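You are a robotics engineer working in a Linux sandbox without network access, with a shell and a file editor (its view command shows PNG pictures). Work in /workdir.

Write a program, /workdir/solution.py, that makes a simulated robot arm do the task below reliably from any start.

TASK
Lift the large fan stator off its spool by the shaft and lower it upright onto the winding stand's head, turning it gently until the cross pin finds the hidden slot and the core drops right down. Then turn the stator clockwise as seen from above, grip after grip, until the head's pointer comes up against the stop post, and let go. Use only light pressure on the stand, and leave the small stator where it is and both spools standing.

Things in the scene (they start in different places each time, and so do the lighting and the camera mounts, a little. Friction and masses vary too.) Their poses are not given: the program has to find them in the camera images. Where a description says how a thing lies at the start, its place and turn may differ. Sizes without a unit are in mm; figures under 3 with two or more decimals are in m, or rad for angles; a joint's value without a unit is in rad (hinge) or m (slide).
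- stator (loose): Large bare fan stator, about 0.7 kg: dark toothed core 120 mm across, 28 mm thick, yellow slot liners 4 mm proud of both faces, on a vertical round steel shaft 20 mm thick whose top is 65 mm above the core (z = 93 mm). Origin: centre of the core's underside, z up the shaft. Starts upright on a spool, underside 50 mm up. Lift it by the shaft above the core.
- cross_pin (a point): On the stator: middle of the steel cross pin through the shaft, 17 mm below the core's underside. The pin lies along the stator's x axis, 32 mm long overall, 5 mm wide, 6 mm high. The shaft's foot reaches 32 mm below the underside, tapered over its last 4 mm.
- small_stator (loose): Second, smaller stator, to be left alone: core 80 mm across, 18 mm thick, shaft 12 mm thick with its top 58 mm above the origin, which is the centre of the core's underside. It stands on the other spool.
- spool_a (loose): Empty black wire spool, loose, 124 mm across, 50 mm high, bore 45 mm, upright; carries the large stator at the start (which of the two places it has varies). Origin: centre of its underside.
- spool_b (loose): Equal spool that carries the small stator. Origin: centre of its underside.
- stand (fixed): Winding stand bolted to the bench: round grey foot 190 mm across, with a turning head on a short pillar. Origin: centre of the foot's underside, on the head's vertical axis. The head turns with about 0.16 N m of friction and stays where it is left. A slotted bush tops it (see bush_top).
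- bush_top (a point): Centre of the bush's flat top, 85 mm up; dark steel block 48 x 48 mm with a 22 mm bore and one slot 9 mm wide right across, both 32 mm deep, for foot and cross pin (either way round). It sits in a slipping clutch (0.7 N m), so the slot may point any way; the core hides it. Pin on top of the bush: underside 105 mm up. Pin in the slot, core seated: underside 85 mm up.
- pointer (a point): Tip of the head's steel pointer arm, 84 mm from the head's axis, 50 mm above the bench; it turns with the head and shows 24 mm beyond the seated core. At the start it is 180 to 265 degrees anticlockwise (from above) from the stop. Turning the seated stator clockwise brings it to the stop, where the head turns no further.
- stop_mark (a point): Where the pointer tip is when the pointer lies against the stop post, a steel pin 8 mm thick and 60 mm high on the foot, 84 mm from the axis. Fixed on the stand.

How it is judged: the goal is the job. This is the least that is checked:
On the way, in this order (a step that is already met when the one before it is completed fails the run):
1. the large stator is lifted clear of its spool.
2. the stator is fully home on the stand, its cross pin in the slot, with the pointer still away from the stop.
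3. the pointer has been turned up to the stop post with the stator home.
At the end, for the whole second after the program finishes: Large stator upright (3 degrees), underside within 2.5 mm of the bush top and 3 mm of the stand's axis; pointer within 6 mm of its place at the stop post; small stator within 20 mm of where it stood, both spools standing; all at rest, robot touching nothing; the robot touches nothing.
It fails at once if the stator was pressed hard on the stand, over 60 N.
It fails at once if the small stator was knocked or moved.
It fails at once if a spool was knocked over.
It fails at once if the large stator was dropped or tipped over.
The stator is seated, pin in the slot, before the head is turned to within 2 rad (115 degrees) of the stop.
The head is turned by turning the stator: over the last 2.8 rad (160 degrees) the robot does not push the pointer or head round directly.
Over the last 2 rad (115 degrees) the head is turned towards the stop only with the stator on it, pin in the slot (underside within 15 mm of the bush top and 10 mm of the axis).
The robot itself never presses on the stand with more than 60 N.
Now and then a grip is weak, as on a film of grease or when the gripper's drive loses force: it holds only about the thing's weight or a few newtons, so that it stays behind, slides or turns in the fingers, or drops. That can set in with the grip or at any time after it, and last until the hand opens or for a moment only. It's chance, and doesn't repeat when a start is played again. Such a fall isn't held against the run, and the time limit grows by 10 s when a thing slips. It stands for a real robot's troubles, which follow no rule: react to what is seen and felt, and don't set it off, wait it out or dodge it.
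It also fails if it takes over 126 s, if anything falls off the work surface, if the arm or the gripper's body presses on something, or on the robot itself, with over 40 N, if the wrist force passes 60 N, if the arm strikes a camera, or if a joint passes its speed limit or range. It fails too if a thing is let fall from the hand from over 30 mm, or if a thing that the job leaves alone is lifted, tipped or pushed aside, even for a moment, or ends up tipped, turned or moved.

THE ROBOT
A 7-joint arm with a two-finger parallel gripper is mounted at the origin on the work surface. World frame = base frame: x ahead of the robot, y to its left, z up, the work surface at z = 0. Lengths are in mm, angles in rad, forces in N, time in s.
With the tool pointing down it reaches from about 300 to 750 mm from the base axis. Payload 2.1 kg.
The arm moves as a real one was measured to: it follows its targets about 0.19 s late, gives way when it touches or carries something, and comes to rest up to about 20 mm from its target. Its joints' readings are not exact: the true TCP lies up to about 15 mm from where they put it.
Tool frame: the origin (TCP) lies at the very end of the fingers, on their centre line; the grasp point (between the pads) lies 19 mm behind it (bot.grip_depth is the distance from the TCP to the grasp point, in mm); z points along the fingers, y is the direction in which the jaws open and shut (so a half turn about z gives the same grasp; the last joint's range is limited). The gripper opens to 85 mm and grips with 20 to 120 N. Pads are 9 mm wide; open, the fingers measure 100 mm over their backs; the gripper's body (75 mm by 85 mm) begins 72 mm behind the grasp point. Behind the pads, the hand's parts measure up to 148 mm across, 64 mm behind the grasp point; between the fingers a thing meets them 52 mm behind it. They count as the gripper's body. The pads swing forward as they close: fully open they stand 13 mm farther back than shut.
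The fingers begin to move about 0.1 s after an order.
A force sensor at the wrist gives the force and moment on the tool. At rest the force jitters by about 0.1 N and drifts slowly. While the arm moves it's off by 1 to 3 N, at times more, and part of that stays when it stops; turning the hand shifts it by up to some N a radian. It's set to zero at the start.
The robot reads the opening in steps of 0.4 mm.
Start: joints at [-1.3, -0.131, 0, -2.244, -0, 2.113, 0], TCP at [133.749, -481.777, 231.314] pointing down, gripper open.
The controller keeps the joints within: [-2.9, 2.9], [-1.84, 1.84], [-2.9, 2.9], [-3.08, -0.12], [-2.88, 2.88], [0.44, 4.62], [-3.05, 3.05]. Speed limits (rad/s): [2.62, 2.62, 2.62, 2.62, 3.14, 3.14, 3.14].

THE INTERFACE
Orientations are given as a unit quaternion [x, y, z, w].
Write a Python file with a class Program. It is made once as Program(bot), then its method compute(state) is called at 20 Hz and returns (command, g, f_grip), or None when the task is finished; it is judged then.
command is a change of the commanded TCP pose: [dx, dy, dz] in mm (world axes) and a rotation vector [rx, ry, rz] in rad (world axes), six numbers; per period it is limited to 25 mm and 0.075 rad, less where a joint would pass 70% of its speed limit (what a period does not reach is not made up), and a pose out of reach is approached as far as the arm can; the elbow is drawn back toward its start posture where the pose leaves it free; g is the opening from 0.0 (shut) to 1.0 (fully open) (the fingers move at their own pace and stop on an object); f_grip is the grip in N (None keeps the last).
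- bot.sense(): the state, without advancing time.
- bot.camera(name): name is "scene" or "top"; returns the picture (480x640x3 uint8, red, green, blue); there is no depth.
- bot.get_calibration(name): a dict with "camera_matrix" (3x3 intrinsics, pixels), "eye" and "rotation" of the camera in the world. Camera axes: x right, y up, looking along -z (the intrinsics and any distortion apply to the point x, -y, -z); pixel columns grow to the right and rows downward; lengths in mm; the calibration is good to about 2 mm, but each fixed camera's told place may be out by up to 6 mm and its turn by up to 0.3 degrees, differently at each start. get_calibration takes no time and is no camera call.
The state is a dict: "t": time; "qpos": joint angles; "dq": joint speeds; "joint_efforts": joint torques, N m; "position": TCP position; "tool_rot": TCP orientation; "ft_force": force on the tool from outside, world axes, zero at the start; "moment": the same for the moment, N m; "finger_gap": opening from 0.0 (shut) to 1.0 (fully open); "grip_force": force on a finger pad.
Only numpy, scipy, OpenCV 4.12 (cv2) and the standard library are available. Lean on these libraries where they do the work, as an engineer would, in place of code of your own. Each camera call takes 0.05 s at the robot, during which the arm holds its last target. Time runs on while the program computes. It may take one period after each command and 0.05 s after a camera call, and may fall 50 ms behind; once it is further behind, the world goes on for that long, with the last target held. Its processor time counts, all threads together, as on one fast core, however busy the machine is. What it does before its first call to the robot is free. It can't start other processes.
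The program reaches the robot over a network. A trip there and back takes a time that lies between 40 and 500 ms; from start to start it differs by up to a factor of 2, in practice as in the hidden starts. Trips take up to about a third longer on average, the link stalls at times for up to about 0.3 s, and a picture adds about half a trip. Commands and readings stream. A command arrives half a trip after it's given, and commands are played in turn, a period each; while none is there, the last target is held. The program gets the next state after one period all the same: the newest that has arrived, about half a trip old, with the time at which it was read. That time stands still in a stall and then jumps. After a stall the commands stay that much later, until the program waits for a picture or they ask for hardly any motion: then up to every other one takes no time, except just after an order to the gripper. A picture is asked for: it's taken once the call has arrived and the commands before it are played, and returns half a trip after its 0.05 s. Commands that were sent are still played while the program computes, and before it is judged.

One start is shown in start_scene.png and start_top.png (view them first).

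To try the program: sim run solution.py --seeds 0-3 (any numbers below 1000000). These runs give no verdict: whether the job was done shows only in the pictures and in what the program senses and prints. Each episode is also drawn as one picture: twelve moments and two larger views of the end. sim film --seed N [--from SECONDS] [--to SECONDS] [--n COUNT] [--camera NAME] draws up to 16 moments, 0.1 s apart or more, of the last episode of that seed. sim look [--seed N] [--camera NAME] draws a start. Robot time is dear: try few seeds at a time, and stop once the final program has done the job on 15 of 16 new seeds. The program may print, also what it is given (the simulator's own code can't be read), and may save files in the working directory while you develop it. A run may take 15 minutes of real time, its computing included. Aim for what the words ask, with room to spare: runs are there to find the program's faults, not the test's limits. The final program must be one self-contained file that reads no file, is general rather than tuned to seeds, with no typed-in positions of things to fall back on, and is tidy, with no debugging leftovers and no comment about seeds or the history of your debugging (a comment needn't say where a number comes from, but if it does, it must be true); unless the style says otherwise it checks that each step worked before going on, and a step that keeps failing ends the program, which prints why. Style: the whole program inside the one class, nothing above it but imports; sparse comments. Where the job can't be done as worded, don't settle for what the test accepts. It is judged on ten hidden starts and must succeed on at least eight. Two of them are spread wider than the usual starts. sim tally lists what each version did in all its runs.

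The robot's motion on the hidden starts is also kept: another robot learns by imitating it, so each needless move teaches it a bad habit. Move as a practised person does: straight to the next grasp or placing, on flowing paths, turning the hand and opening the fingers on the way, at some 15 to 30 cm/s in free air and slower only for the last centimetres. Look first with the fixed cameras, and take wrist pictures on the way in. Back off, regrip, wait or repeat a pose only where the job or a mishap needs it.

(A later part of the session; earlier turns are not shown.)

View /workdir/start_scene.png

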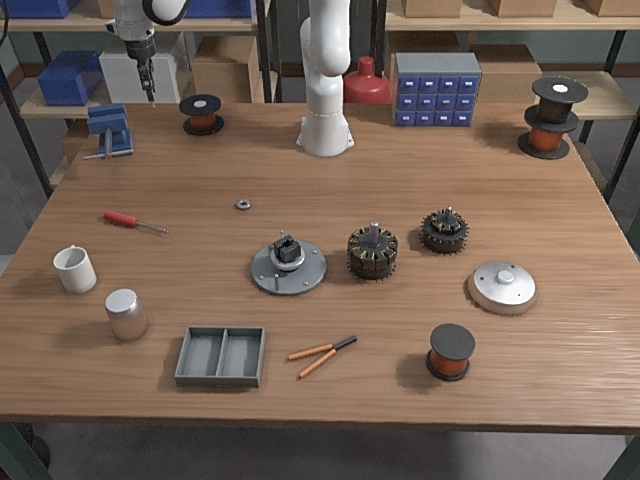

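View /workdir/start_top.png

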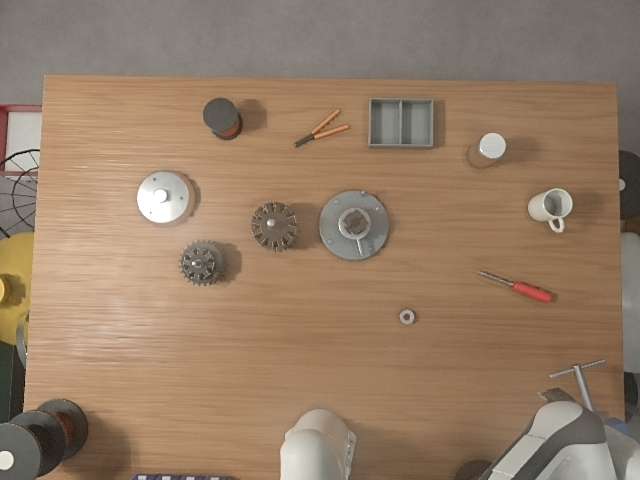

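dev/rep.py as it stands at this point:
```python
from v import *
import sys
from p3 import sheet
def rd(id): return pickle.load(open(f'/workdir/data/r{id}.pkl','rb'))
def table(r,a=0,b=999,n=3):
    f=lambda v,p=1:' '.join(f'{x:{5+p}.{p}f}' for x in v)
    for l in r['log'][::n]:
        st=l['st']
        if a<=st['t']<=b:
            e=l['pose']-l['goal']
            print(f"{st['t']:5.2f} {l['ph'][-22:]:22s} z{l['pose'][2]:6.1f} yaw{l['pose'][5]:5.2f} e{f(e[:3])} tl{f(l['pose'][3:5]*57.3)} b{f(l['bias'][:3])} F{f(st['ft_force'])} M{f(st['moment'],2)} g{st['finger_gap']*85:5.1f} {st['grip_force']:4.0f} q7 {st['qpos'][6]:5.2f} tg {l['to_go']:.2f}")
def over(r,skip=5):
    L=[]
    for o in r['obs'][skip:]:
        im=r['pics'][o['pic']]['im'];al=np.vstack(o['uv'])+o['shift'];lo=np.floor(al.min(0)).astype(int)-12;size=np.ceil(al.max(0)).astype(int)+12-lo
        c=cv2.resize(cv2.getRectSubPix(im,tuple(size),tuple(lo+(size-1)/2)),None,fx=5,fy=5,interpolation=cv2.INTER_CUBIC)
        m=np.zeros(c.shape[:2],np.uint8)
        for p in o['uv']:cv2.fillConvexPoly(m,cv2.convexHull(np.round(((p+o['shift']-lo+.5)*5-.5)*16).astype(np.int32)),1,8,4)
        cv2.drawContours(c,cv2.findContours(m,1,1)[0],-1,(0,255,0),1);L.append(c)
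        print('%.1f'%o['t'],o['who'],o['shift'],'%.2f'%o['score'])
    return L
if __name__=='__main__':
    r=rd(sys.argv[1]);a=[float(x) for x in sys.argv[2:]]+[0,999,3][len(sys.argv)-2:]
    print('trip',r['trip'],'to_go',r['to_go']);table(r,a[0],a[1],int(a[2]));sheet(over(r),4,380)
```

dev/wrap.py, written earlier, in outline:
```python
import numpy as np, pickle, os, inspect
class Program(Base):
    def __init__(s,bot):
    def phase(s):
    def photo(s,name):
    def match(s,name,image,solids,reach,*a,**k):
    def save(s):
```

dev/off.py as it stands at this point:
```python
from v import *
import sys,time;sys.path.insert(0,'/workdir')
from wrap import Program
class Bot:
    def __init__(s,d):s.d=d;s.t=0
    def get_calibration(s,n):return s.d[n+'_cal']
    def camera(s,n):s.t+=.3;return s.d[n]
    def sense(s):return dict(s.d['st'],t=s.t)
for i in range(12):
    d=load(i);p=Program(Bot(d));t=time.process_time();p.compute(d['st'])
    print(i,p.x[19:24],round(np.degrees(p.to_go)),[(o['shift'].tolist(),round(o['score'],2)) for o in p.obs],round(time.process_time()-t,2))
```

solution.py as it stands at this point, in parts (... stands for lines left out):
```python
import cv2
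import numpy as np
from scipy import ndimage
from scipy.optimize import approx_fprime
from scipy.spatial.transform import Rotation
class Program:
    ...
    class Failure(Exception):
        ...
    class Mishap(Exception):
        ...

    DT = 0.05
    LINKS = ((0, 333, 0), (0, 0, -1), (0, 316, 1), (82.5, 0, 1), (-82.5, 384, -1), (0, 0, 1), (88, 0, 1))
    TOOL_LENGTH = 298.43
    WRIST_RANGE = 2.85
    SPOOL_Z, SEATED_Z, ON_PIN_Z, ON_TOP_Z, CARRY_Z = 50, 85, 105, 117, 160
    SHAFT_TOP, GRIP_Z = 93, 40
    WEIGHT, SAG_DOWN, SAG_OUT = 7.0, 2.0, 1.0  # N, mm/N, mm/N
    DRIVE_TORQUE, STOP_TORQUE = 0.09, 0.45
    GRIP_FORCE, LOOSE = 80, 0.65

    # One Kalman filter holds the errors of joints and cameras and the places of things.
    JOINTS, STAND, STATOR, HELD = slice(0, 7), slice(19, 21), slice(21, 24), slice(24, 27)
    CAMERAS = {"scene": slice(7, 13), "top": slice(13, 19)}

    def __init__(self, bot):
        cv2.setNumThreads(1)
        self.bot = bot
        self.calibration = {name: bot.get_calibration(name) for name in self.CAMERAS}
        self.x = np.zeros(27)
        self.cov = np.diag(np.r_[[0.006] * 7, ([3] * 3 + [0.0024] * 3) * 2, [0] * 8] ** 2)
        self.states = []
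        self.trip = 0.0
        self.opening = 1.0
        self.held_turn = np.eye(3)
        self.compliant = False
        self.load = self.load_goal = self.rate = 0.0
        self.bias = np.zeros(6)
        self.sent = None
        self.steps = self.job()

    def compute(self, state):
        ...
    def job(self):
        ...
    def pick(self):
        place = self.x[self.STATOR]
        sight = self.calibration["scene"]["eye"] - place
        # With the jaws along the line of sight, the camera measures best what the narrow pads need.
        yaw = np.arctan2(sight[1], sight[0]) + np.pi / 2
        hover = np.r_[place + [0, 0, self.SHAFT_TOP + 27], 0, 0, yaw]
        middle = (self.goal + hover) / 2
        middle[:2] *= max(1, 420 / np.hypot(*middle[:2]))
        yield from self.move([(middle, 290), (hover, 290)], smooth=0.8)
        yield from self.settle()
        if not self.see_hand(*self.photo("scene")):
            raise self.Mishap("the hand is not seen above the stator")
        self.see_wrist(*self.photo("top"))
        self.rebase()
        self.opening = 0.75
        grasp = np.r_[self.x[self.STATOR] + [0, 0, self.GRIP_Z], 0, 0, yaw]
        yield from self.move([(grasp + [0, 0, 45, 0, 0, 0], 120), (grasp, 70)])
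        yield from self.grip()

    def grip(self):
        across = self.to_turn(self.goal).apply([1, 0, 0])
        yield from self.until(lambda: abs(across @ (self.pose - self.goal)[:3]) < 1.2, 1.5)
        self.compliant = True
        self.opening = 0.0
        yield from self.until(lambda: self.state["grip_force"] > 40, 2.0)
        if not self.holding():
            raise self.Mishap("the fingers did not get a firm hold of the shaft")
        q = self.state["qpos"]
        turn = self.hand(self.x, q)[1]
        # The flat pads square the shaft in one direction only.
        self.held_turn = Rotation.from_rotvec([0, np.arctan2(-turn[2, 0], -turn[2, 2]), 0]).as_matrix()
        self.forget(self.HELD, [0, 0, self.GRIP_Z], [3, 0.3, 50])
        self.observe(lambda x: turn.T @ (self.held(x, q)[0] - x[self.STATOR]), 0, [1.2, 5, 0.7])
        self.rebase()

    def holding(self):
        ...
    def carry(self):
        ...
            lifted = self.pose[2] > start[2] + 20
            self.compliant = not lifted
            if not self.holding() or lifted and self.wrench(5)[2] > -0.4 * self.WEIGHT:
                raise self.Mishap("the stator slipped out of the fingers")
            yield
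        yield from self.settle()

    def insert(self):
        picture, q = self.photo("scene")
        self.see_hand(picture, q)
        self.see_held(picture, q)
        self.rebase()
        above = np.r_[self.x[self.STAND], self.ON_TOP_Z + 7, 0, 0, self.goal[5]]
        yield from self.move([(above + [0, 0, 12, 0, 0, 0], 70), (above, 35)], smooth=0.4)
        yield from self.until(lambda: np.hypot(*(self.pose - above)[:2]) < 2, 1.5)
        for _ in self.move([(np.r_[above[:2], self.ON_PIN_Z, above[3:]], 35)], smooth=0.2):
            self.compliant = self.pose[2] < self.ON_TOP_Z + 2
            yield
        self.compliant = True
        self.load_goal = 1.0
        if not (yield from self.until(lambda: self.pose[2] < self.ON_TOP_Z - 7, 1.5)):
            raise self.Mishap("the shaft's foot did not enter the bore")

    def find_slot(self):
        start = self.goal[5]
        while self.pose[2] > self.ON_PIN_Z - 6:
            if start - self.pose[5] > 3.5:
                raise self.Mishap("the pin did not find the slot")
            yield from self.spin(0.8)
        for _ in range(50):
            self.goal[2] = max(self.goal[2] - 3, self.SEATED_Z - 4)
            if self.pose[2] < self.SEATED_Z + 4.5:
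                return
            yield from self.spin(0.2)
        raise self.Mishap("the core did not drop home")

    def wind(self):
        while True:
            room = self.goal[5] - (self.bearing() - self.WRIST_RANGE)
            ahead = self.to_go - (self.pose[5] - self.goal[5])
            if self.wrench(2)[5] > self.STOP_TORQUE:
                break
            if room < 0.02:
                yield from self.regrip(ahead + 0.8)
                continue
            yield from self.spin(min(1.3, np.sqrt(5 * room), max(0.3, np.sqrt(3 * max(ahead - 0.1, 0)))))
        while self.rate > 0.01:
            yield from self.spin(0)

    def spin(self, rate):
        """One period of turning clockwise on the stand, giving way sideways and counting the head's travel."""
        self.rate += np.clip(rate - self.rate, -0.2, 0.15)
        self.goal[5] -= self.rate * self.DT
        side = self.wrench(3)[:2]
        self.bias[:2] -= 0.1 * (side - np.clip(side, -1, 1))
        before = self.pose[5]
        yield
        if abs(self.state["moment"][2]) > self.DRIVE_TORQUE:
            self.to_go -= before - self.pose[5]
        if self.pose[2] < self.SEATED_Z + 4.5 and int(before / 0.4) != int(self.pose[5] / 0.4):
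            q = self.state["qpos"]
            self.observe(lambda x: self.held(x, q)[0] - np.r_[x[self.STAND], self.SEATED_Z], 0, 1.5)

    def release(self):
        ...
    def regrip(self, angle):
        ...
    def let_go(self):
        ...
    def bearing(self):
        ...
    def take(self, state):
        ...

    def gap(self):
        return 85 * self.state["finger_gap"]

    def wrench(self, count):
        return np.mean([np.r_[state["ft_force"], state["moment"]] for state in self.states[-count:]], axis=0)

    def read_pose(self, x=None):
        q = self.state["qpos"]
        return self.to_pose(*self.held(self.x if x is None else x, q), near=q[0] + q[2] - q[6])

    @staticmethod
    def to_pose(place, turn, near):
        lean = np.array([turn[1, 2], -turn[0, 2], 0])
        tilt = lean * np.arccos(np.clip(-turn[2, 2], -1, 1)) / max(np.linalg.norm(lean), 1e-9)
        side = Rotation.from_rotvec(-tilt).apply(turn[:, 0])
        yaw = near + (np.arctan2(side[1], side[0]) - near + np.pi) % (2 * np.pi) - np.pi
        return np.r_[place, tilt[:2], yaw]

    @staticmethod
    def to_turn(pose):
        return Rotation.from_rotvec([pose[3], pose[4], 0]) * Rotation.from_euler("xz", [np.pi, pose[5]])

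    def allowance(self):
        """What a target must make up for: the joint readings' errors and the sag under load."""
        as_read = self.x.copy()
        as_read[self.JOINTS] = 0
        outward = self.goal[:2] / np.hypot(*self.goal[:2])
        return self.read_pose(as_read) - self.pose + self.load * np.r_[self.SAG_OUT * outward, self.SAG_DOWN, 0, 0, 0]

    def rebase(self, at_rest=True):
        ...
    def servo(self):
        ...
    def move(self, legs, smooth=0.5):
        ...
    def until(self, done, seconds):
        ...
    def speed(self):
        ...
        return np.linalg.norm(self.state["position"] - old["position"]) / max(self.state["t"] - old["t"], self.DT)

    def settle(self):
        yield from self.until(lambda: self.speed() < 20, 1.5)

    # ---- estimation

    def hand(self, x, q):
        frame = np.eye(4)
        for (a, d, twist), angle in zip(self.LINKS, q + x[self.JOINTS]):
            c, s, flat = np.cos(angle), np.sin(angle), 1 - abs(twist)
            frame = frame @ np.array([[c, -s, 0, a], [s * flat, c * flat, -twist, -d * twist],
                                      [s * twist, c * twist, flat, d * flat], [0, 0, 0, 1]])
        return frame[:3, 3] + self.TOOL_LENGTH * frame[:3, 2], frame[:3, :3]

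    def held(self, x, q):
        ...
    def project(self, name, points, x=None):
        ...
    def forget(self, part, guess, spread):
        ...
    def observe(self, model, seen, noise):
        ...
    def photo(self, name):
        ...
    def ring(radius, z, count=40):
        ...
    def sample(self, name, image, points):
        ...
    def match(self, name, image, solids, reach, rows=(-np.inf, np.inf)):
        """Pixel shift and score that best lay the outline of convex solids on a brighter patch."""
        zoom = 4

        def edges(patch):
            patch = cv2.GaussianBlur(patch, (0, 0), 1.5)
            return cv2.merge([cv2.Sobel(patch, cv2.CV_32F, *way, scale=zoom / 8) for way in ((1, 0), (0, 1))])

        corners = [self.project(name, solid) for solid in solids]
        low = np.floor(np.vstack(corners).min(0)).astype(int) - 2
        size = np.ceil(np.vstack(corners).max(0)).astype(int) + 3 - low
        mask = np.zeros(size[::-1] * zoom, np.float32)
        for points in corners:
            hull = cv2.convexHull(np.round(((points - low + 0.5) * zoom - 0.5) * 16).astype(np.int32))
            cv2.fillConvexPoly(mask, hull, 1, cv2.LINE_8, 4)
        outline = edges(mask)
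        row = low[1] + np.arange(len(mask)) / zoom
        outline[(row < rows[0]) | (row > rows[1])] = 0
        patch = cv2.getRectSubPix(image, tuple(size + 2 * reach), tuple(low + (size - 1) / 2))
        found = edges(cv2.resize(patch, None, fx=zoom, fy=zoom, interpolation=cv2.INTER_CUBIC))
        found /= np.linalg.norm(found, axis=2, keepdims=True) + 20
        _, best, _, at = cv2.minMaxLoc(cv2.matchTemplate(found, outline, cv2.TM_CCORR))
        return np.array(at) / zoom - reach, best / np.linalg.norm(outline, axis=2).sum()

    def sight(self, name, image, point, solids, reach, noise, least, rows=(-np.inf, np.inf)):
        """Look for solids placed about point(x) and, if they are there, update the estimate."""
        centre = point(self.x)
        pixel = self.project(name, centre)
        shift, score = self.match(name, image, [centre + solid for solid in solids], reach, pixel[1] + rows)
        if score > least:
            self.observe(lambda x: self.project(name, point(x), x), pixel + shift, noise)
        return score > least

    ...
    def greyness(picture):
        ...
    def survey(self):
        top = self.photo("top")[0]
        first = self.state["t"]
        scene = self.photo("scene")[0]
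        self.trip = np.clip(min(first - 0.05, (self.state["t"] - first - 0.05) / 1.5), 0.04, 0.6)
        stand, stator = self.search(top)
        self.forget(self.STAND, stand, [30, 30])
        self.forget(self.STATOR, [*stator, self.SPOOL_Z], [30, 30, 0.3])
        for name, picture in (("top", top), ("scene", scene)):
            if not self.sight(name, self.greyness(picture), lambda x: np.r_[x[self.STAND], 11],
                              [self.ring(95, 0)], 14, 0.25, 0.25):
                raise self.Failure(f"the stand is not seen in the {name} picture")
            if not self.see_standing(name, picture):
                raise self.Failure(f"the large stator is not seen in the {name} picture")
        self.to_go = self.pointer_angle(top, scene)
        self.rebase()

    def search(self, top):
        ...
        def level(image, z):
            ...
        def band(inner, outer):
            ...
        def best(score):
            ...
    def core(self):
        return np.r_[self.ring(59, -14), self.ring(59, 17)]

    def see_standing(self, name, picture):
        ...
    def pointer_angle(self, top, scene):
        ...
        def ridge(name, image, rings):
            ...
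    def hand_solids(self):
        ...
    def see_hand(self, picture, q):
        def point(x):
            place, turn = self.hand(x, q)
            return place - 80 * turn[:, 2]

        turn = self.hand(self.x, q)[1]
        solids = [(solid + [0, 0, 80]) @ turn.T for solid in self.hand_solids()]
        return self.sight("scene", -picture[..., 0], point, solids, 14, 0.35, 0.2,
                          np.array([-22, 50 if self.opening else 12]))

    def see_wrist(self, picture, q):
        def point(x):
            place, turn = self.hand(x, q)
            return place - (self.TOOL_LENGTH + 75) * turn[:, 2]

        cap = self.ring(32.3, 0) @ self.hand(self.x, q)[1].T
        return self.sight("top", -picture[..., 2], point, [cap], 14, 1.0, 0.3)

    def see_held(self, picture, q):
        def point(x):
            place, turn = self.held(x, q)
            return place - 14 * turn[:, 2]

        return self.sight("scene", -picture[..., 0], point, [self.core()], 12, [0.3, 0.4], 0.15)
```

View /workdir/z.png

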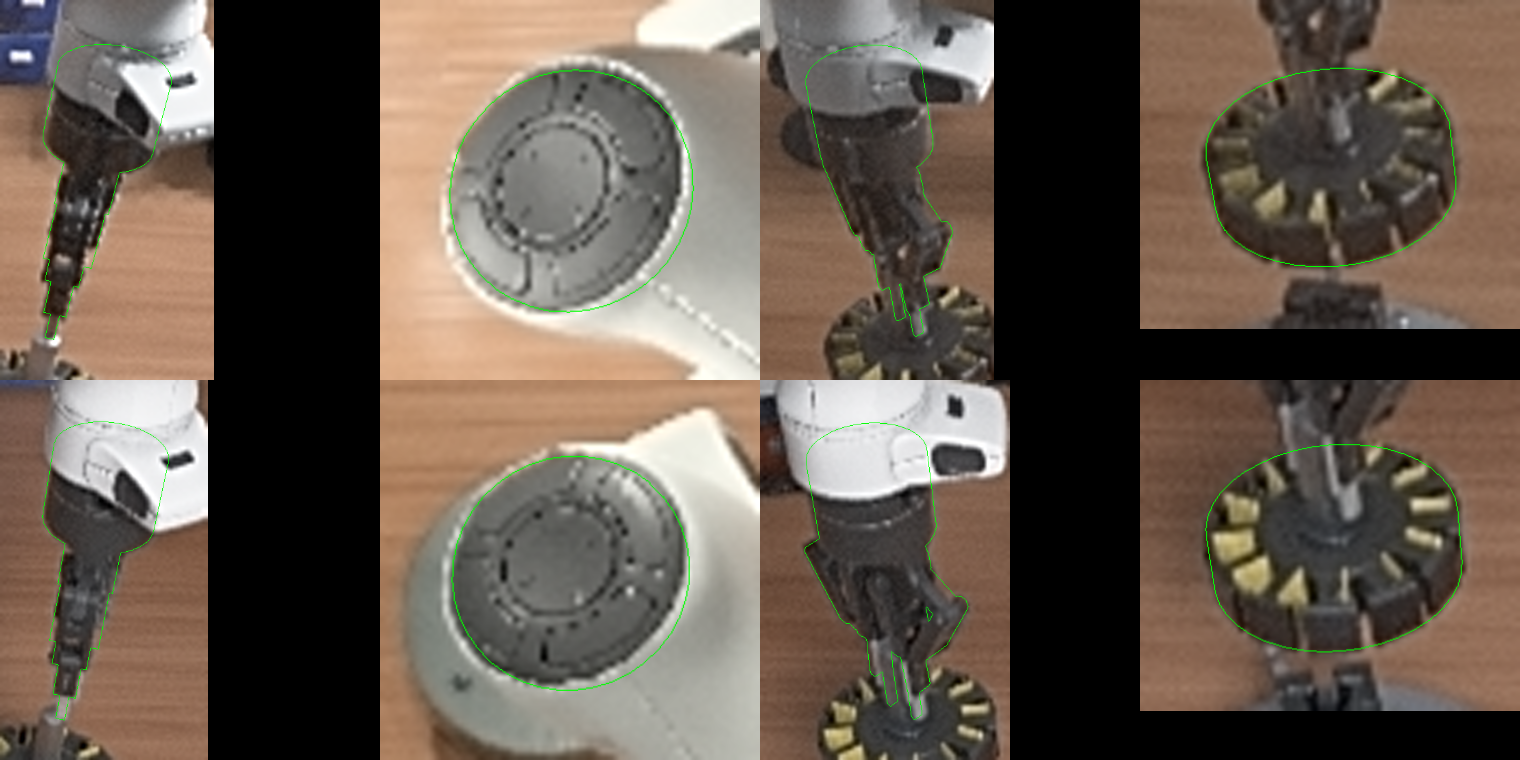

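```bash
cd /workdir/dev; cat > idf.py <<'E'
from rep import *
from wrap import Base
from scipy.optimize import least_squares
def J(q,L=298.43):
    F=fk(q);p=F[-1][:3,3]+L*F[-1][:3,2]
    return np.array([np.r_[np.cross(f[:3,2],p-f[:3,3])/1000,f[:3,2]] for f in F]).T
runs=[]
for id,trip in((507,.25),(612,.27)):
    log,_=pickle.load(open(f'../data/ex1_{id}.pkl','rb'))
    t=np.array([l[0]['t'] for l in log]);c=np.array([l[1] for l in log])
    keep=np.r_[True,np.diff(t)>0];print(np.round(np.diff(t)[np.abs(np.diff(t)-.05)>.03],2))
    q=np.array([l[0]['qpos'] for l in log]);dq=np.array([l[0]['dq'] for l in log])
    runs.append(dict(t=t,c=c,q=q,dq=dq,p=np.array([l[0]['position'] for l in log]),R=Rot.from_quat([l[0]['tool_rot'] for l in log]),Jf=np.array([J(x,107) for x in q]),Jt=np.array([J(x) for x in q])))
def dahl(q,w):
    s=np.zeros_like(q)
    for i in range(1,len(q)):
        d=q[i]-q[i-1];g=np.sign(d);s[i]=g+(s[i-1]-g)*np.exp(-abs(d)/w)
    return s
def fit(w,dl,kx=400,show=False):
    A=[];B=[]
    for r,d in zip(runs,dl):
        n=len(r['t']);c=np.array([np.interp(np.arange(n)-d,np.arange(n),r['c'][:,k]) for k in range(4)]).T
        Rc=Rot.from_euler('xz',np.c_[np.full(n,np.pi),c[:,3]])
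        e=np.c_[c[:,:3]-r['p'],(Rc*r['R'].inv()).as_rotvec()*200]
        K=np.diag([40,30,50,25,35,25,10.])+r['Jf'].transpose(0,2,1)@np.diag([kx]*3+[15]*3)@r['Jf']
        C=r['Jt']@np.linalg.inv(K)*np.array([1000]*3+[200]*3)[:,None]
        s=dahl(r['q'],w);vel=(r['Jt']@r['dq'][...,None])*np.array([1000]*3+[200]*3)[:,None]
        acc=np.gradient(vel,axis=0)
        X=np.concatenate([C*s[:,None],C*r['dq'][:,None],C,vel,acc],2)
        wt=1/(1+np.linalg.norm(vel[...,0],axis=1)/60)
        A.append((X*wt[:,None,None]).reshape(-1,X.shape[2]));B.append((e*wt[:,None]).ravel())
    A=np.vstack(A);B=np.concatenate(B);x=np.linalg.lstsq(A,B,rcond=None)[0];res=(B-A@x).reshape(-1,6)
    if show:print(x[:7],x[7:14],x[14:21],x[21:],res.std(0),B.reshape(-1,6).std(0),sep='\n')
    return res.std()
for w in(.0003,.001,.003,.01,.03):print(w,[round(fit(w,(d,d+.4)),2) for d in(4,5,6,7)])
fit(.003,(6,6.4),show=True)
for id in(49229,1018,80944):
    r=rd(id);print(r['log'][-1]['x'][:19]*np.r_[[1000]*7,[1,1,1,1000,1000,1000]*2])
E
python3 idf.py; python3 - <<'E'
import sys;sys.path.insert(0,'/workdir/dev')
from rep import *
from wrap import Base
class Bot:
    def __init__(s,c):s.c=c
    def get_calibration(s,n):return s.c[n]
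L=[]
for id in(1018,80944):
    r=rd(id);p=Base(Bot(r['cal']));pc=r['pics'][-1];p.x=pc['x'].copy();p.cov=pc['cov'];p.held_turn=pc['held_turn'];p.state=pc['st'];p.opening=0;im=pc['im'].astype(np.float32)
    m=p.match
    def mm(*a):
        o=m(*a);print(o);return o
    p.match=mm;p.observe=lambda *a:0
    p.see_hand(im,pc['st']['qpos']);p.see_held(im,pc['st']['qpos'])
    c=np.r_[p.x[p.STAND],85];u=p.project('scene',c);a=cv2.resize(cv2.getRectSubPix(pc['im'],(90,90),tuple(u)),None,fx=8,fy=8,interpolation=cv2.INTER_CUBIC)
    cv2.circle(a,(360,360),2,(255,0,0),-1);L.append(a)
sheet(L,2,720)
E
```

View /workdir/z.png

```text
[0.92 0.92 0.92 0.88 1.06]
[0.97 0.97 0.   0.12 1.05 1.   0.95]
0.0003 [np.float64(1.25), np.float64(1.04), np.float64(0.92), np.float64(0.86)]
0.001 [np.float64(1.27), np.float64(1.04), np.float64(0.91), np.float64(0.85)]
0.003 [np.float64(1.34), np.float64(1.12), np.float64(1.0), np.float64(0.94)]
0.01 [np.float64(1.4), np.float64(1.19), np.float64(1.07), np.float64(1.01)]
0.03 [np.float64(1.46), np.float64(1.26), np.float64(1.15), np.float64(1.09)]
[-0.08  0.64 -0.34  0.52  0.4   0.51  0.42]
[-1.12  3.98 -1.2   3.3   3.51  3.51  0.44]
[ 0.47 -1.19 -0.34  0.72  0.02  0.13  0.06]
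[0.16 0.27]
[1.2  0.85 1.23 0.68 1.05 0.84]
[2.78 3.17 2.26 0.87 1.62 5.26]
[ 5.05  1.39  6.85 -8.48  7.25 -6.8   0.01  1.67 -2.07  3.57 -2.96  1.4  -0.46 -4.58  1.1  -0.05 -0.18  2.13  1.4 ]
[ 4.37 -0.38  4.15 -7.66  1.36 -4.33  0.    3.53 -1.36 -1.54 -1.91 -2.93 -0.57 -2.23 -0.96 -0.1  -0.81  1.32  1.59]
[ 4.9  -0.77  4.64 -8.11  2.65 -6.34 -0.   -0.58 -0.2   3.4  -1.22  3.15 -1.36  1.65 -3.84  0.54 -3.35 -1.87  1.82]
(array([-0.75,  0.25]), np.float32(0.49457577))
(array([ 0.75, -0.5 ]), np.float32(0.3576297))
(array([0.5 , 0.25]), np.float32(0.4156246))
(array([ 0.25, -0.5 ]), np.float32(0.339721))
```

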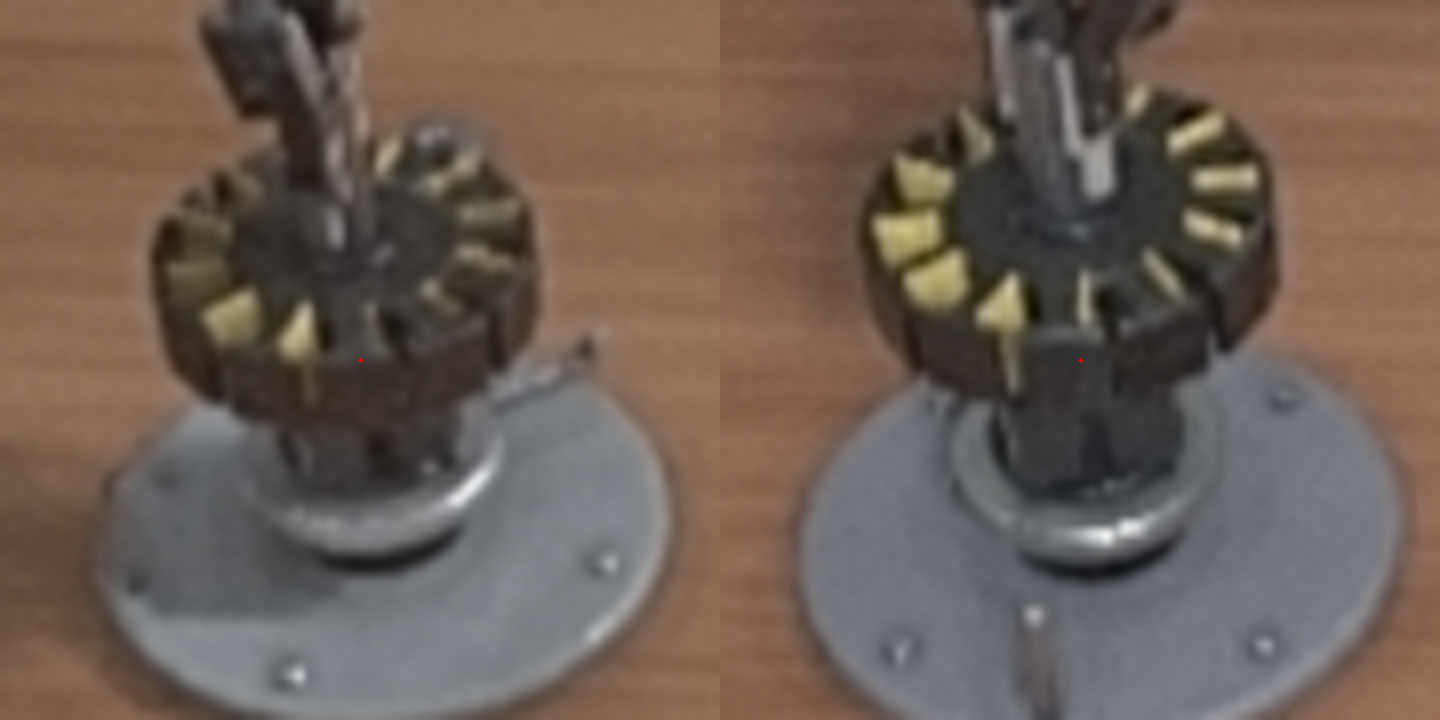

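```bash
cd /workdir/dev; cp ../solution.py sol_v2.py; cat > idf2.py <<'E'
exec(open('idf.py').read().split('def fit')[0])
class Bot:
    def __init__(s,c):s.c=c
    def get_calibration(s,n):return s.c[n]
for r,tr in zip(runs,(.25,.27)):
    n=len(r['t']);r['cp']=r['c'][:,:3];r['cR']=Rot.from_euler('xz',np.c_[np.full(n,np.pi),r['c'][:,3]]);r['F']=np.zeros(n);r['ok']=np.ones(n);r['trip']=tr
for id,W in((1018,8.4),(80944,6.8)):
    R=rd(id);p=Base(Bot(R['cal']));cp=[];cR=[]
    for l in R['log']:
        p.x=l['x'];p.state=l['st'];p.goal=l['goal'];p.load=l['load'];p.held_turn=R['pics'][-1]['held_turn'] if l['x'][26] else np.eye(3);p.pose=p.read_pose()
        tg=l['goal']-l['bias']+p.allowance();turn=p.to_turn(tg)*Rot.from_matrix(p.held_turn.T)
        cp.append(tg[:3]-turn.apply(p.x[24:]));cR.append(turn.as_quat())
    S=[l['st'] for l in R['log']];q=np.array([s['qpos'] for s in S]);z=np.array([l['pose'][2] for l in R['log']]);held=np.array([l['x'][26]>0 for l in R['log']]);ph=[l['ph'] for l in R['log']]
    ok=np.where(held,z>118,['grip' not in x for x in ph])
    runs.append(dict(trip=R['trip'],t=np.array([s['t'] for s in S]),cp=np.array(cp),cR=Rot.from_quat(cR),q=q,dq=np.array([s['dq'] for s in S]),p=np.array([s['position'] for s in S]),R=Rot.from_quat([s['tool_rot'] for s in S]),Jf=np.array([J(x,107) for x in q]),Jt=np.array([J(x) for x in q]),F=held*W,ok=ok*1.))
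def fit(w,dl,kx=400,kr=15,fr=True,show=False):
    A=[];B=[];Wt=[]
    for k,r in enumerate(runs):
        n=len(r['t']);ix=np.clip(np.arange(n)-round(r['trip']/.05)-dl,0,n)
        e=np.c_[r['cp'][ix]-r['p'],(r['cR'][ix]*r['R'].inv()).as_rotvec()*200]
        K=np.diag([40,30,50,25,35,25,10.])+r['Jf'].transpose(0,2,1)@np.diag([kx]*3+[kr]*3)@r['Jf']
        C=r['Jt']@np.linalg.inv(K)*np.array([1000]*3+[200]*3)[:,None]
        s=dahl(r['q'],w)*fr;vel=(r['Jt']@r['dq'][...,None])*np.array([1000]*3+[200]*3)[:,None]
        acc=np.gradient(vel,axis=0);ld=C@(r['Jt'][:,2]*r['F'][:,None])[...,None]
        vv=np.zeros((n,6,8));vv[:,:3,k]=vel[:,:3,0];vv[:,3:,4+k]=vel[:,3:,0]
        X=np.concatenate([C*s[:,None],C*r['dq'][:,None],C,ld,acc,vv],2)
        wt=r['ok']/(1+np.linalg.norm(vel[...,0],axis=1)/60)
        A.append((X*wt[:,None,None]).reshape(-1,X.shape[2]));B.append((e*wt[:,None]).ravel());Wt.append(wt)
    A=np.vstack(A);B=np.concatenate(B);x=np.linalg.lstsq(A,B,rcond=None)[0];res=(B-A@x).reshape(-1,6)
    if show:
        print(x[:7],x[7:14],x[14:21],x[21:],res.std(0),sep='\n')
        wt=np.concatenate(Wt);t=np.concatenate([r['t'] for r in runs])
        for i in range(0,len(t),14):
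            if wt[i]>.5:print(round(t[i],1),res[i]/wt[i],B.reshape(-1,6)[i]/wt[i])
    return round(float(res.std()),3)
for w in(.0003,.001,.003,.01):print(w,[fit(w,d) for d in(0,1,2,3)])
print([[fit(.001,2,kx,kr) for kx in(250,400,600)] for kr in (5,15,30)],fit(.001,2,fr=False))
fit(.001,2,show=True)
E
python3 idf2.py
```

```text
[0.92 0.92 0.92 0.88 1.06]
[0.97 0.97 0.   0.12 1.05 1.   0.95]
0.0003 [1.178, 0.995, 0.891, 0.84]
0.001 [1.199, 1.011, 0.901, 0.844]
0.003 [1.261, 1.08, 0.975, 0.92]
0.01 [1.345, 1.172, 1.073, 1.022]
[[0.944, 0.907, 0.883], [0.934, 0.901, 0.881], [0.978, 0.928, 0.902]] 1.39
[ 0.05  0.64 -0.04  0.84  0.48  0.78  0.44]
[1.03 4.49 2.24 2.9  2.11 1.25 0.38]
[ 0.33 -1.16 -0.07  0.43  0.04  0.26  0.04]
[1.12 0.25 0.09 0.11 0.16 0.14 0.1  0.14 0.16 0.15]
[0.99 0.96 1.16 0.63 0.86 0.68]
0.0 [-0.9  -0.1  -3.5   1.19  0.46  0.1 ] [ 0.    0.    0.   -0.64 -0.18 -0.01]
5.1 [-0.95 -1.67  0.56 -2.34  2.23  0.57] [ 5.52 -0.72  3.28 -1.83 -0.96  3.94]
6.6 [-0.77 -1.29  0.77 -1.42  2.03 -0.07] [ 4.56  0.11  3.33 -0.91 -0.51  3.29]
7.3 [-0.45 -1.18  0.09 -1.56  2.18 -0.06] [ 4.79  0.71  2.26 -1.11  0.17  3.38]
8.0 [-0.72 -1.21 -0.67 -1.51  2.44 -0.69] [ 4.49  3.39  2.51 -0.72  0.32  2.98]
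8.7 [-0.46 -0.61 -0.24 -0.99  2.19 -0.45] [ 4.14  1.35  2.61 -0.5   0.52  2.05]
9.4 [ 0.93  0.27 -0.3  -0.26  1.01  0.48] [ 4.99  1.89  2.38  0.19 -0.67  2.07]
11.6 [-1.58 -0.7   3.4  -0.44  0.98  4.53] [ 0.2  -0.21  6.44  0.5  -0.56  6.32]
13.1 [-1.19 -0.73  3.41 -0.15  0.92 -0.06] [ 0.11  0.06  6.5   0.69 -0.5   2.77]
15.2 [ 3.52 -2.32  1.54  0.92 -1.54 -1.98] [7.07 1.36 4.45 3.25 0.19 1.46]
16.8 [ 1.68 -1.55  1.14 -0.84 -0.28 -0.93] [ 2.89 -0.09  4.84  1.31  0.58  0.87]
18.2 [ 1.26 -1.98  2.09 -1.5  -0.87 -0.16] [ 4.4  -1.4   1.74 -1.78 -5.59  0.73]
19.9 [ 1.75 -1.9   1.68 -1.44 -1.61  4.95] [ 4.23 -1.69  2.07 -3.02 -5.13 -6.86]
23.4 [-1.31 -0.05 -2.1   0.21  0.52 -0.24] [ 2.76  1.38 -0.72 -0.14 -4.1  -4.22]
1.5 [ 1.46  3.58 -3.15  0.88  0.36  1.97] [ 4.23  4.97 -0.34 -0.65 -0.19  5.08]
5.0 [ 1.77  0.56  0.9  -0.84 -0.34  1.01] [ 4.47 -3.32  3.88 -2.96  1.64  4.86]
5.7 [-0.35  2.26  1.01  2.22  0.83 -1.05] [1.29 0.87 4.73 0.43 1.91 2.63]
7.3 [ 1.89  0.7  -0.68 -0.14  0.11 -0.03] [3.01 2.51 3.65 1.73 2.32 2.33]
8.0 [ 1.24  0.14 -0.34 -0.22  0.47 -0.27] [1.99 2.35 3.69 1.7  2.23 2.32]
8.7 [ 1.33  0.14 -0.18 -0.17  0.81  0.16] [2.03 2.11 3.53 1.64 2.29 1.94]
9.4 [ 1.35  0.17 -0.1  -0.13 -0.1  -0.28] [2.53 2.37 2.05 1.78 1.48 2.3 ]
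10.1 [ 2.01  0.24  0.46 -0.11  0.39  1.41] [2.88 2.33 3.53 1.81 1.   5.25]
13.2 [ 0.49 -0.84  3.32 -0.96 -0.39 -0.03] [-1.    0.05  7.17  0.12  0.63  2.7 ]
16.9 [-0.34 -0.9   1.38 -1.43 -0.5  -0.19] [-5.96  4.02  5.25 -0.35 -0.57 -3.61]
18.4 [ 2.89 -0.21  0.63  0.37 -1.61 -1.3 ] [ 6.07  0.33  0.77 -1.2  -6.19 -3.44]
20.0 [ 3.39  0.63  0.49  0.48 -2.1  -1.61] [ 6.03  0.64  0.69 -1.02 -6.15 -4.96]
23.5 [ 0.16  0.82 -1.79  1.03 -0.65 -1.36] [ 3.61  1.99 -0.1   0.07 -4.63 -5.46]
1.3 [-0.36  0.54 -3.07  1.72  0.79  0.61] [ 0.52  0.76 -0.05  0.    0.    0.47]
6.2 [-1.77 -0.05 -0.79  0.03  0.83 -0.28] [-2.25  0.55  2.3  -1.27  2.24  2.41]
6.9 [-1.23  2.53 -4.06  3.33 -0.6  -1.17] [ -2.51   0.73 -15.1   -0.6    3.87   1.96]
12.5 [ 1.19 -0.12 -0.47 -0.65 -1.36  0.2 ] [18.06 -3.45 15.6  -1.47 -9.25  3.46]
13.7 [-2.22  1.39 -5.86  0.01  0.44 -0.55] [ 18.65  -7.44  11.16  -3.06 -13.19   1.92]
14.4 [ 1.2  -0.23 -0.5  -0.25 -1.32 -0.7 ] [ 11.17  -1.49  12.62  -1.52 -11.94   2.13]
15.1 [-0.56  2.11  1.62  0.47 -2.85 -0.34] [  9.77   0.19  18.66  -1.22 -13.31   2.03]
15.8 [-0.4   0.96  0.06  0.05 -2.21  0.67] [  7.89   1.84  21.37  -1.01 -14.14   2.14]
16.5 [ 2.69 -1.76 -2.54 -0.78 -0.15 -0.54] [  9.15   0.14  12.29  -1.49 -12.93   2.12]
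0.8 [-0.58 -0.47 -3.13  1.53  0.46  0.18] [ 0.05  0.05 -0.02  0.01 -0.01  0.03]
5.0 [-0.36  1.75  0.87 -0.19  0.81 -0.04] [ 3.52 -1.82  5.78 -3.69  1.26  3.92]
6.5 [-1.81 -0.81 -2.95 -1.07  0.31 -0.17] [-2.11 -0.04 -1.06 -0.4   3.12  1.96]
12.4 [ 3.07 -0.56 -1.71  0.11 -1.61 -0.91] [ 16.46  -2.75  14.63  -0.34 -10.39   1.41]
13.1 [-2.56  1.87 -1.7   0.72 -1.87 -0.13] [ 13.07  -1.58   8.33  -0.19 -10.93   2.04]
13.8 [-1.02  1.17  2.16  0.21 -2.43  0.5 ] [  6.41   0.82  16.32  -0.54 -11.35   2.16]
14.5 [-1.08  0.7   1.06 -0.21 -1.93  1.25] [  3.22   1.12  20.66  -1.58 -11.7    2.2 ]
15.2 [-0.77 -0.32 -0.38 -0.72 -0.87  1.67] [  3.81  -0.46  14.6   -2.78 -10.94   2.24]
```

```bash
cd /workdir/dev; cat > ch.py <<'E'
from rep import *
from wrap import Base
class Bot:
    def __init__(s,c):s.c=c
    def get_calibration(s,n):return s.c[n]
for id in(49229,1018,80944):
    r=rd(id);p=Base(Bot(r['cal']));pc=r['pics'][4];p.x=r['pics'][-1]['x'].copy() if id!=49229 else r['log'][-1]['x'];p.held_turn=pc['held_turn'];im=pc['im'].astype(np.float32)
    pl,tn=p.held(p.x,pc['st']['qpos']);c=pl-14*tn[:,2];up=tn@np.diag([1,-1,-1])
    print(id,[p.match('scene',x,[p.core()@up.T+c],4) for x in (-im[...,0],-im[...,1],-im[...,2],p.greyness(im),im[...,2]-im[...,0])])
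    im=r['pics'][1]['im'].astype(np.float32);c=np.r_[p.x[p.STAND],0]
    print('  foot',[p.match('scene',x,[p.ring(95,11)+c],4) for x in (-im[...,0],im[...,2].copy(),p.greyness(im),im[...,2]-im[...,0])])
im=r['pics'][4]['im'];u=p.project('scene',c+[0,0,90]).astype(int);a=im[u[1]-55:u[1]+55,u[0]-50:u[0]+50].astype(np.float32)
L=[a,np.dstack([a[...,0]]*3),np.dstack([128+2*(a[...,0]-a[...,2])]*3)]
cv2.imwrite('../z.png',cv2.resize(np.clip(np.hstack(L),0,255)[...,::-1],None,fx=5.3,fy=5.3,interpolation=0))
E
python3 ch.py | sed 's/array//g;s/np.float32//g'
```

View /workdir/z.png

```text
49229 [(([0. , 0.5]), (0.3919118)), (([0. , 0.5]), (0.36659336)), (([0. , 0.5]), (0.34916607)), (([2.5 , 0.25]), (0.113117345)), (([0. , 1.5]), (0.15639545))]
  foot [(([0.75, 3.  ]), (0.20659655)), (([ 0.  , -0.25]), (0.45464224)), (([0.  , 0.25]), (0.5293137)), (([0.  , 0.25]), (0.33984765))]
1018 [(([ 0. , -0.5]), (0.48696855)), (([ 0. , -0.5]), (0.44604915)), (([ 0. , -0.5]), (0.42287868)), (([ 1.25, -3.25]), (0.20485449)), (([ 0., -1.]), (0.21506763))]
  foot [(([0.25, 2.75]), (0.18923755)), (([ 0.  , -0.25]), (0.464622)), (([0.  , 0.25]), (0.4634303)), (([0.  , 0.25]), (0.3208588))]
80944 [(([ 0. , -0.5]), (0.40204632)), (([ 0. , -0.5]), (0.35148177)), (([ 0. , -0.5]), (0.3435407)), (([ 0.25, -3.  ]), (0.17587636)), (([-0.5, -1. ]), (0.1823189))]
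  foot [(([0. , 2.5]), (0.23337346)), (([ 0. , -0.5]), (0.40646616)), (([0.  , 0.25]), (0.5009533)), (([-0.25,  0.  ]), (0.37315902))]
[ WARN:0@1.725] global loadsave.cpp:1063 imwrite_ Unsupported depth image for selected encoder is fallbacked to CV_8U.
```

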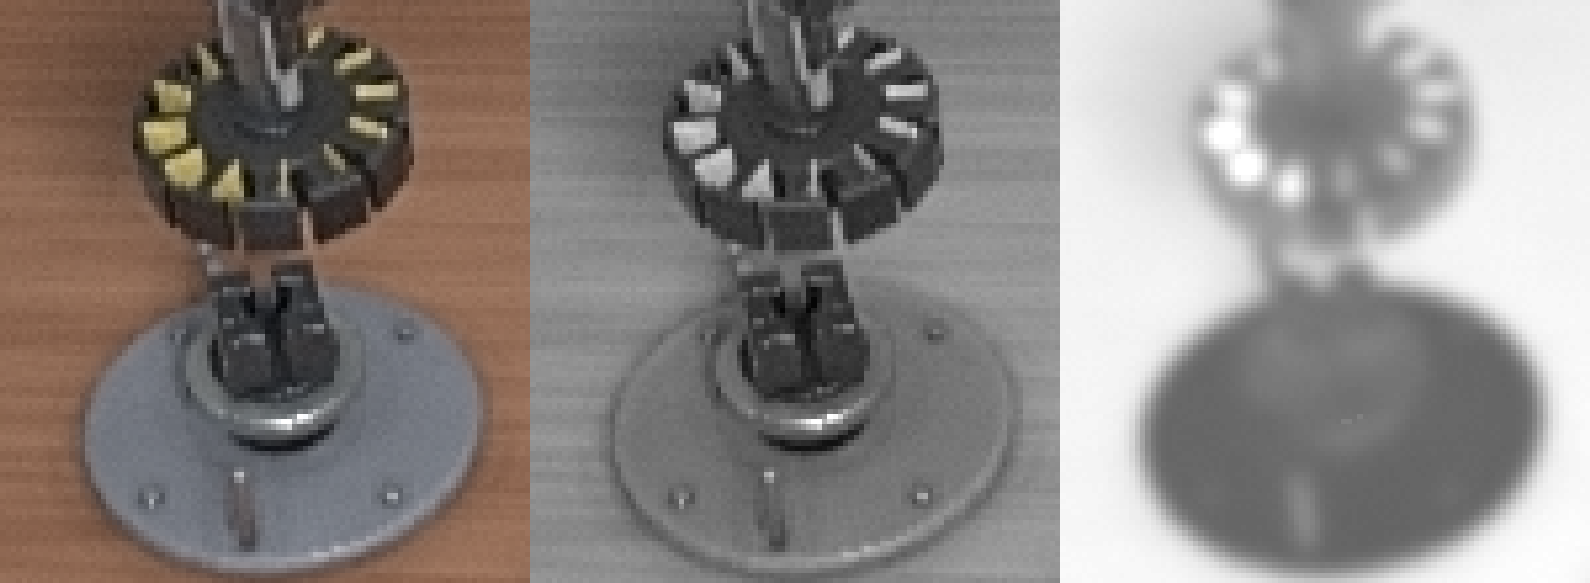

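```bash
cd /workdir; python3 - <<'E'
s=open('solution.py').read()
def between(a,b,new):
    global s
    i=s.index(a);j=s.index(b,i);s=s[:i]+new+s[j:]
def rep(a,b):
    global s
    assert a in s,a
    s=s.replace(a,b)
rep('''    WEIGHT, SAG_DOWN, SAG_OUT = 7.0, 2.0, 1.0  # N, mm/N, mm/N
''','''    WEIGHT = 7.8
    # The arm as springs in the joints and at the flange, with dry friction (SI units).
    JOINT_SPRINGS = np.diag([40, 30, 50, 25, 35, 25, 10])
    FLANGE_SPRINGS = np.diag([400, 400, 400, 15, 15, 15])
    FRICTION = np.array([0.2, 0.6, 0.2, 0.7, 0.45, 0.65, 0.4])
''')
rep("        self.bias = np.zeros(6)\n","        self.bias = np.zeros(6)\n        self.rubbing = np.zeros(7)\n")
rep("        self.see_wrist(*self.photo(\"top\"))\n","")
rep("[1.2, 5, 0.7]","[1.2, 2.5, 0.7]")
between("    def see_wrist","    def see_held","")
between("    def insert","    def wind",'''    def insert(self):
        picture, q = self.photo("scene")
        self.see_hand(picture, q)
        self.see_held(picture, q)
        self.rebase()
        above = np.r_[self.x[self.STAND], self.ON_TOP_Z + 6, 0, 0, self.goal[5]]
        legs = [(above + [0, 0, 17, 0, 0, 0], 60), (above, 35), (np.r_[above[:2], self.ON_PIN_Z, above[3:]], 30)]
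        for _ in self.move(legs, smooth=0.4):
            self.compliant = self.pose[2] < self.ON_TOP_Z + 3
            yield
        self.compliant = True
        if not (yield from self.until(self.in_bore, 0.5 + self.trip)):
            yield from self.feel_for_bore()
        self.load_goal = 0.0

    def in_bore(self):
        return self.pose[2] < self.ON_TOP_Z - 6

    def feel_for_bore(self):
        centre = self.goal[:2].copy()
        for t in np.arange(0, 8, self.DT):
            if self.in_bore():
                self.goal[:2] = self.pose[:2]
                return
            self.goal[:2] = centre + min(4 + 2.5 * t, 12 * t, 16) * np.array([np.cos(4 * t), np.sin(4 * t)])
            self.goal[2] += 0.1 * (self.wrench(3)[2] + self.WEIGHT - 4)
            yield
        raise self.Mishap("the shaft's foot did not enter the bore")

    def find_slot(self):
        start = self.goal[5]
        while self.pose[2] > self.ON_PIN_Z - 6 and self.wrench(3)[5] < self.DRIVE_TORQUE:
            if start - self.pose[5] > 3.5:
                raise self.Mishap("the pin did not find the slot")
            yield from self.spin(0.8)
        for _ in range(60):
            if self.pose[2] < self.SEATED_Z + 4.5:
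                return
            self.goal[2] = min(self.goal[2], max(self.goal[2] - 3, self.SEATED_Z))
            yield from self.spin(0, push=2)
        raise self.Mishap("the core did not drop home")

''')
rep('''    def spin(self, rate):''','''    def spin(self, rate, push=0):''')
rep('''        side = self.wrench(3)[:2]
        self.bias[:2] -= 0.1 * (side - np.clip(side, -1, 1))
''','''        force = self.wrench(3)[:3] - [0, 0, push]
        self.goal[:3] += 0.1 * (force - np.clip(force, -1.5, 1.5))
''')
between("    def allowance","    def move",'''    def jacobian(self, beyond):
        """For the point that far along the last joint's axis, in m and rad."""
        frames = self.frames(self.state["qpos"])
        axes, origins = frames[:, :3, 2], frames[:, :3, 3]
        return np.c_[np.cross(axes, origins[-1] + beyond * axes[-1] - origins) / 1000, axes].T

    def allowance(self):
        """Shift and turn of the TCP's target that make up for sag, friction and the readings' errors."""
        tool, flange = self.jacobian(self.TOOL_LENGTH), self.jacobian(107)
        stiffness = self.JOINT_SPRINGS + flange.T @ self.FLANGE_SPRINGS @ flange
        give = np.linalg.solve(stiffness, self.load * tool[2] + self.FRICTION * self.rubbing)
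        twist = tool @ (give - self.x[self.JOINTS])
        return 1000 * twist[:3], Rotation.from_rotvec(twist[3:])

    def rebase(self, at_rest=True):
        """Take on a changed estimate or a changed hold without moving the arm."""
        self.pose = self.read_pose()
        shift, twist = self.allowance()
        turn = (twist.inv() * self.sent[1]).as_matrix()
        self.expected = self.to_pose(self.sent[0] - shift + turn @ self.x[self.HELD], turn @ self.held_turn, self.pose[5])
        self.pending = [self.expected] * round((self.trip + 0.1) / self.DT)
        if at_rest:
            self.bias[:5] = (self.pose - self.expected)[:5]
        self.goal = self.expected + self.bias
        self.last_goal = self.goal.copy()

    def servo(self):
        """The arm stops short of its target: learn by how much from a lagged model, and aim past."""
        drift = 0.33 * (self.pending.pop(0) - self.expected)
        self.expected = self.expected + drift
        if self.fresh and not self.compliant:
            speed = np.linalg.norm(drift[:3] * [1, 1, 0.4]) / self.DT
            gain = np.array([0.15, 0.15, 0.12, 0.08, 0.08, 0]) / (1 + (speed / 22) ** 4)
            self.bias += gain * (self.pose - self.expected - self.bias)
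        limit = np.array([30, 30, 30, 0.08, 0.08, 0])
        self.bias = np.clip(self.bias, -limit, limit)
        self.load += np.clip(self.load_goal - self.load, -1, 1)
        step = (self.goal - self.last_goal) * [0.001, 0.001, 0.001, 1, 1, 1]
        step = np.linalg.pinv(self.jacobian(self.TOOL_LENGTH + self.x[self.HELD][2])) @ step
        self.rubbing += (np.sign(step) - self.rubbing) * (1 - np.exp(-abs(step) / 0.003))
        self.last_goal = self.goal.copy()

        aim = self.goal - self.bias
        self.pending.append(aim)
        turn = self.to_turn(aim) * Rotation.from_matrix(self.held_turn.T)
        shift, twist = self.allowance()
        shift += aim[:3] - turn.apply(self.x[self.HELD]) - self.sent[0]
        twist = (twist * turn * self.sent[1].inv()).as_rotvec()
        shift /= max(1, np.linalg.norm(shift) / 24)
        twist /= max(1, np.linalg.norm(twist) / 0.074)
        self.sent = self.sent[0] + shift, Rotation.from_rotvec(twist) * self.sent[1]
        return np.r_[shift, twist]

''')
between("    def read_pose","    @staticmethod\n    def to_pose",'''    def read_pose(self):
        q = self.state["qpos"]
        return self.to_pose(*self.held(self.x, q), near=q[0] + q[2] - q[6])

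''')
between("    def hand(self","    def held(",'''    def frames(self, q):
        frames = [np.eye(4)]
        for (a, d, twist), c, s in zip(self.LINKS, np.cos(q), np.sin(q)):
            flat = 1 - abs(twist)
            frames.append(frames[-1] @ np.array([[c, -s, 0, a], [s * flat, c * flat, -twist, -d * twist],
                                                 [s * twist, c * twist, flat, d * flat], [0, 0, 0, 1]]))
        return np.array(frames[1:])

    def hand(self, x, q):
        frame = self.frames(q + x[self.JOINTS])[-1]
        return frame[:3, 3] + self.TOOL_LENGTH * frame[:3, 2], frame[:3, :3]

''')
rep("self.ring(59, -14), self.ring(59, 17)","self.ring(59, -12.5), self.ring(59, 18.5)")
rep('''        return self.sight("scene", -picture[..., 0], point, [self.core()], 12''','''        core = self.core() * [1, 1, -1] @ self.held(self.x, q)[1].T
        return self.sight("scene", -picture[..., 0], point, [core], 12''')
rep("solids, 14, 0.35, 0.2","solids, 14, [0.35, 0.5 if self.opening else 1.0], 0.2")
rep("np.r_[x[self.STAND], 11]","np.r_[x[self.STAND], 10]")
rep("[0.006] * 7","[0.007] * 7")
rep('''        _, best, _, at = cv2.minMaxLoc(cv2.matchTemplate(found, outline, cv2.TM_CCORR))
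        return np.array(at) / zoom - reach, best''','''        score = cv2.matchTemplate(found, outline, cv2.TM_CCORR)
        _, best, _, (u, v) = cv2.minMaxLoc(score)
        v, u = ndimage.center_of_mass(np.maximum(score - 0.9 * best, 0) * self.near(score.shape, v, u, zoom))
        return np.array([u, v]) / zoom - reach, best''')
rep('''    def sight(self''','''    @staticmethod
    def near(shape, row, column, radius):
        return np.hypot(*np.meshgrid(np.arange(shape[0]) - row, np.arange(shape[1]) - column, indexing="ij")) <= radius

    def sight(self''')
open('solution.py','w').write(s)
E
cd dev; python3 off.py | cut -c1-60 | head -3; cd ..; sim run dev/wrap.py --seeds 0,1,3
```

```text
0 [ 444.73 -246.72  449.36  384.75   50.04] 248 [([-0.028401
1 [ 534.88 -183.18  563.89  278.02   50.04] 207 [([-0.215426
2 [ 573.58 -212.77  505.18  210.55   50.02] 231 [([-0.264021
seed 0: ran (21.82 s, 0.33 s of it while the program computed)
  peaks (forces smoothed over 0.04 s; joint_speed as a share of its limit): {'wrist_N': 16.92, 'joint_speed': 0.31}
  printed:
    Stopped: the core did not drop home
    id 1018
seed 1: ran (32.02 s, 0.33 s of it while the program computed)
  peaks (forces smoothed over 0.04 s; joint_speed as a share of its limit): {'wrist_N': 13.5, 'joint_speed': 0.42}
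  printed:
    id 80944
seed 3: ran (24.53 s, 0.29 s of it while the program computed)
  peaks (forces smoothed over 0.04 s; joint_speed as a share of its limit): {'wrist_N': 14.13, 'joint_speed': 0.41}
  printed:
    id 56644
seed 0 drawn, picture: /workdir/pics/film_20_0.png
seed 1 drawn, picture: /workdir/pics/film_20_1.png
seed 3 drawn, picture: /workdir/pics/film_20_3.png
3 run
```

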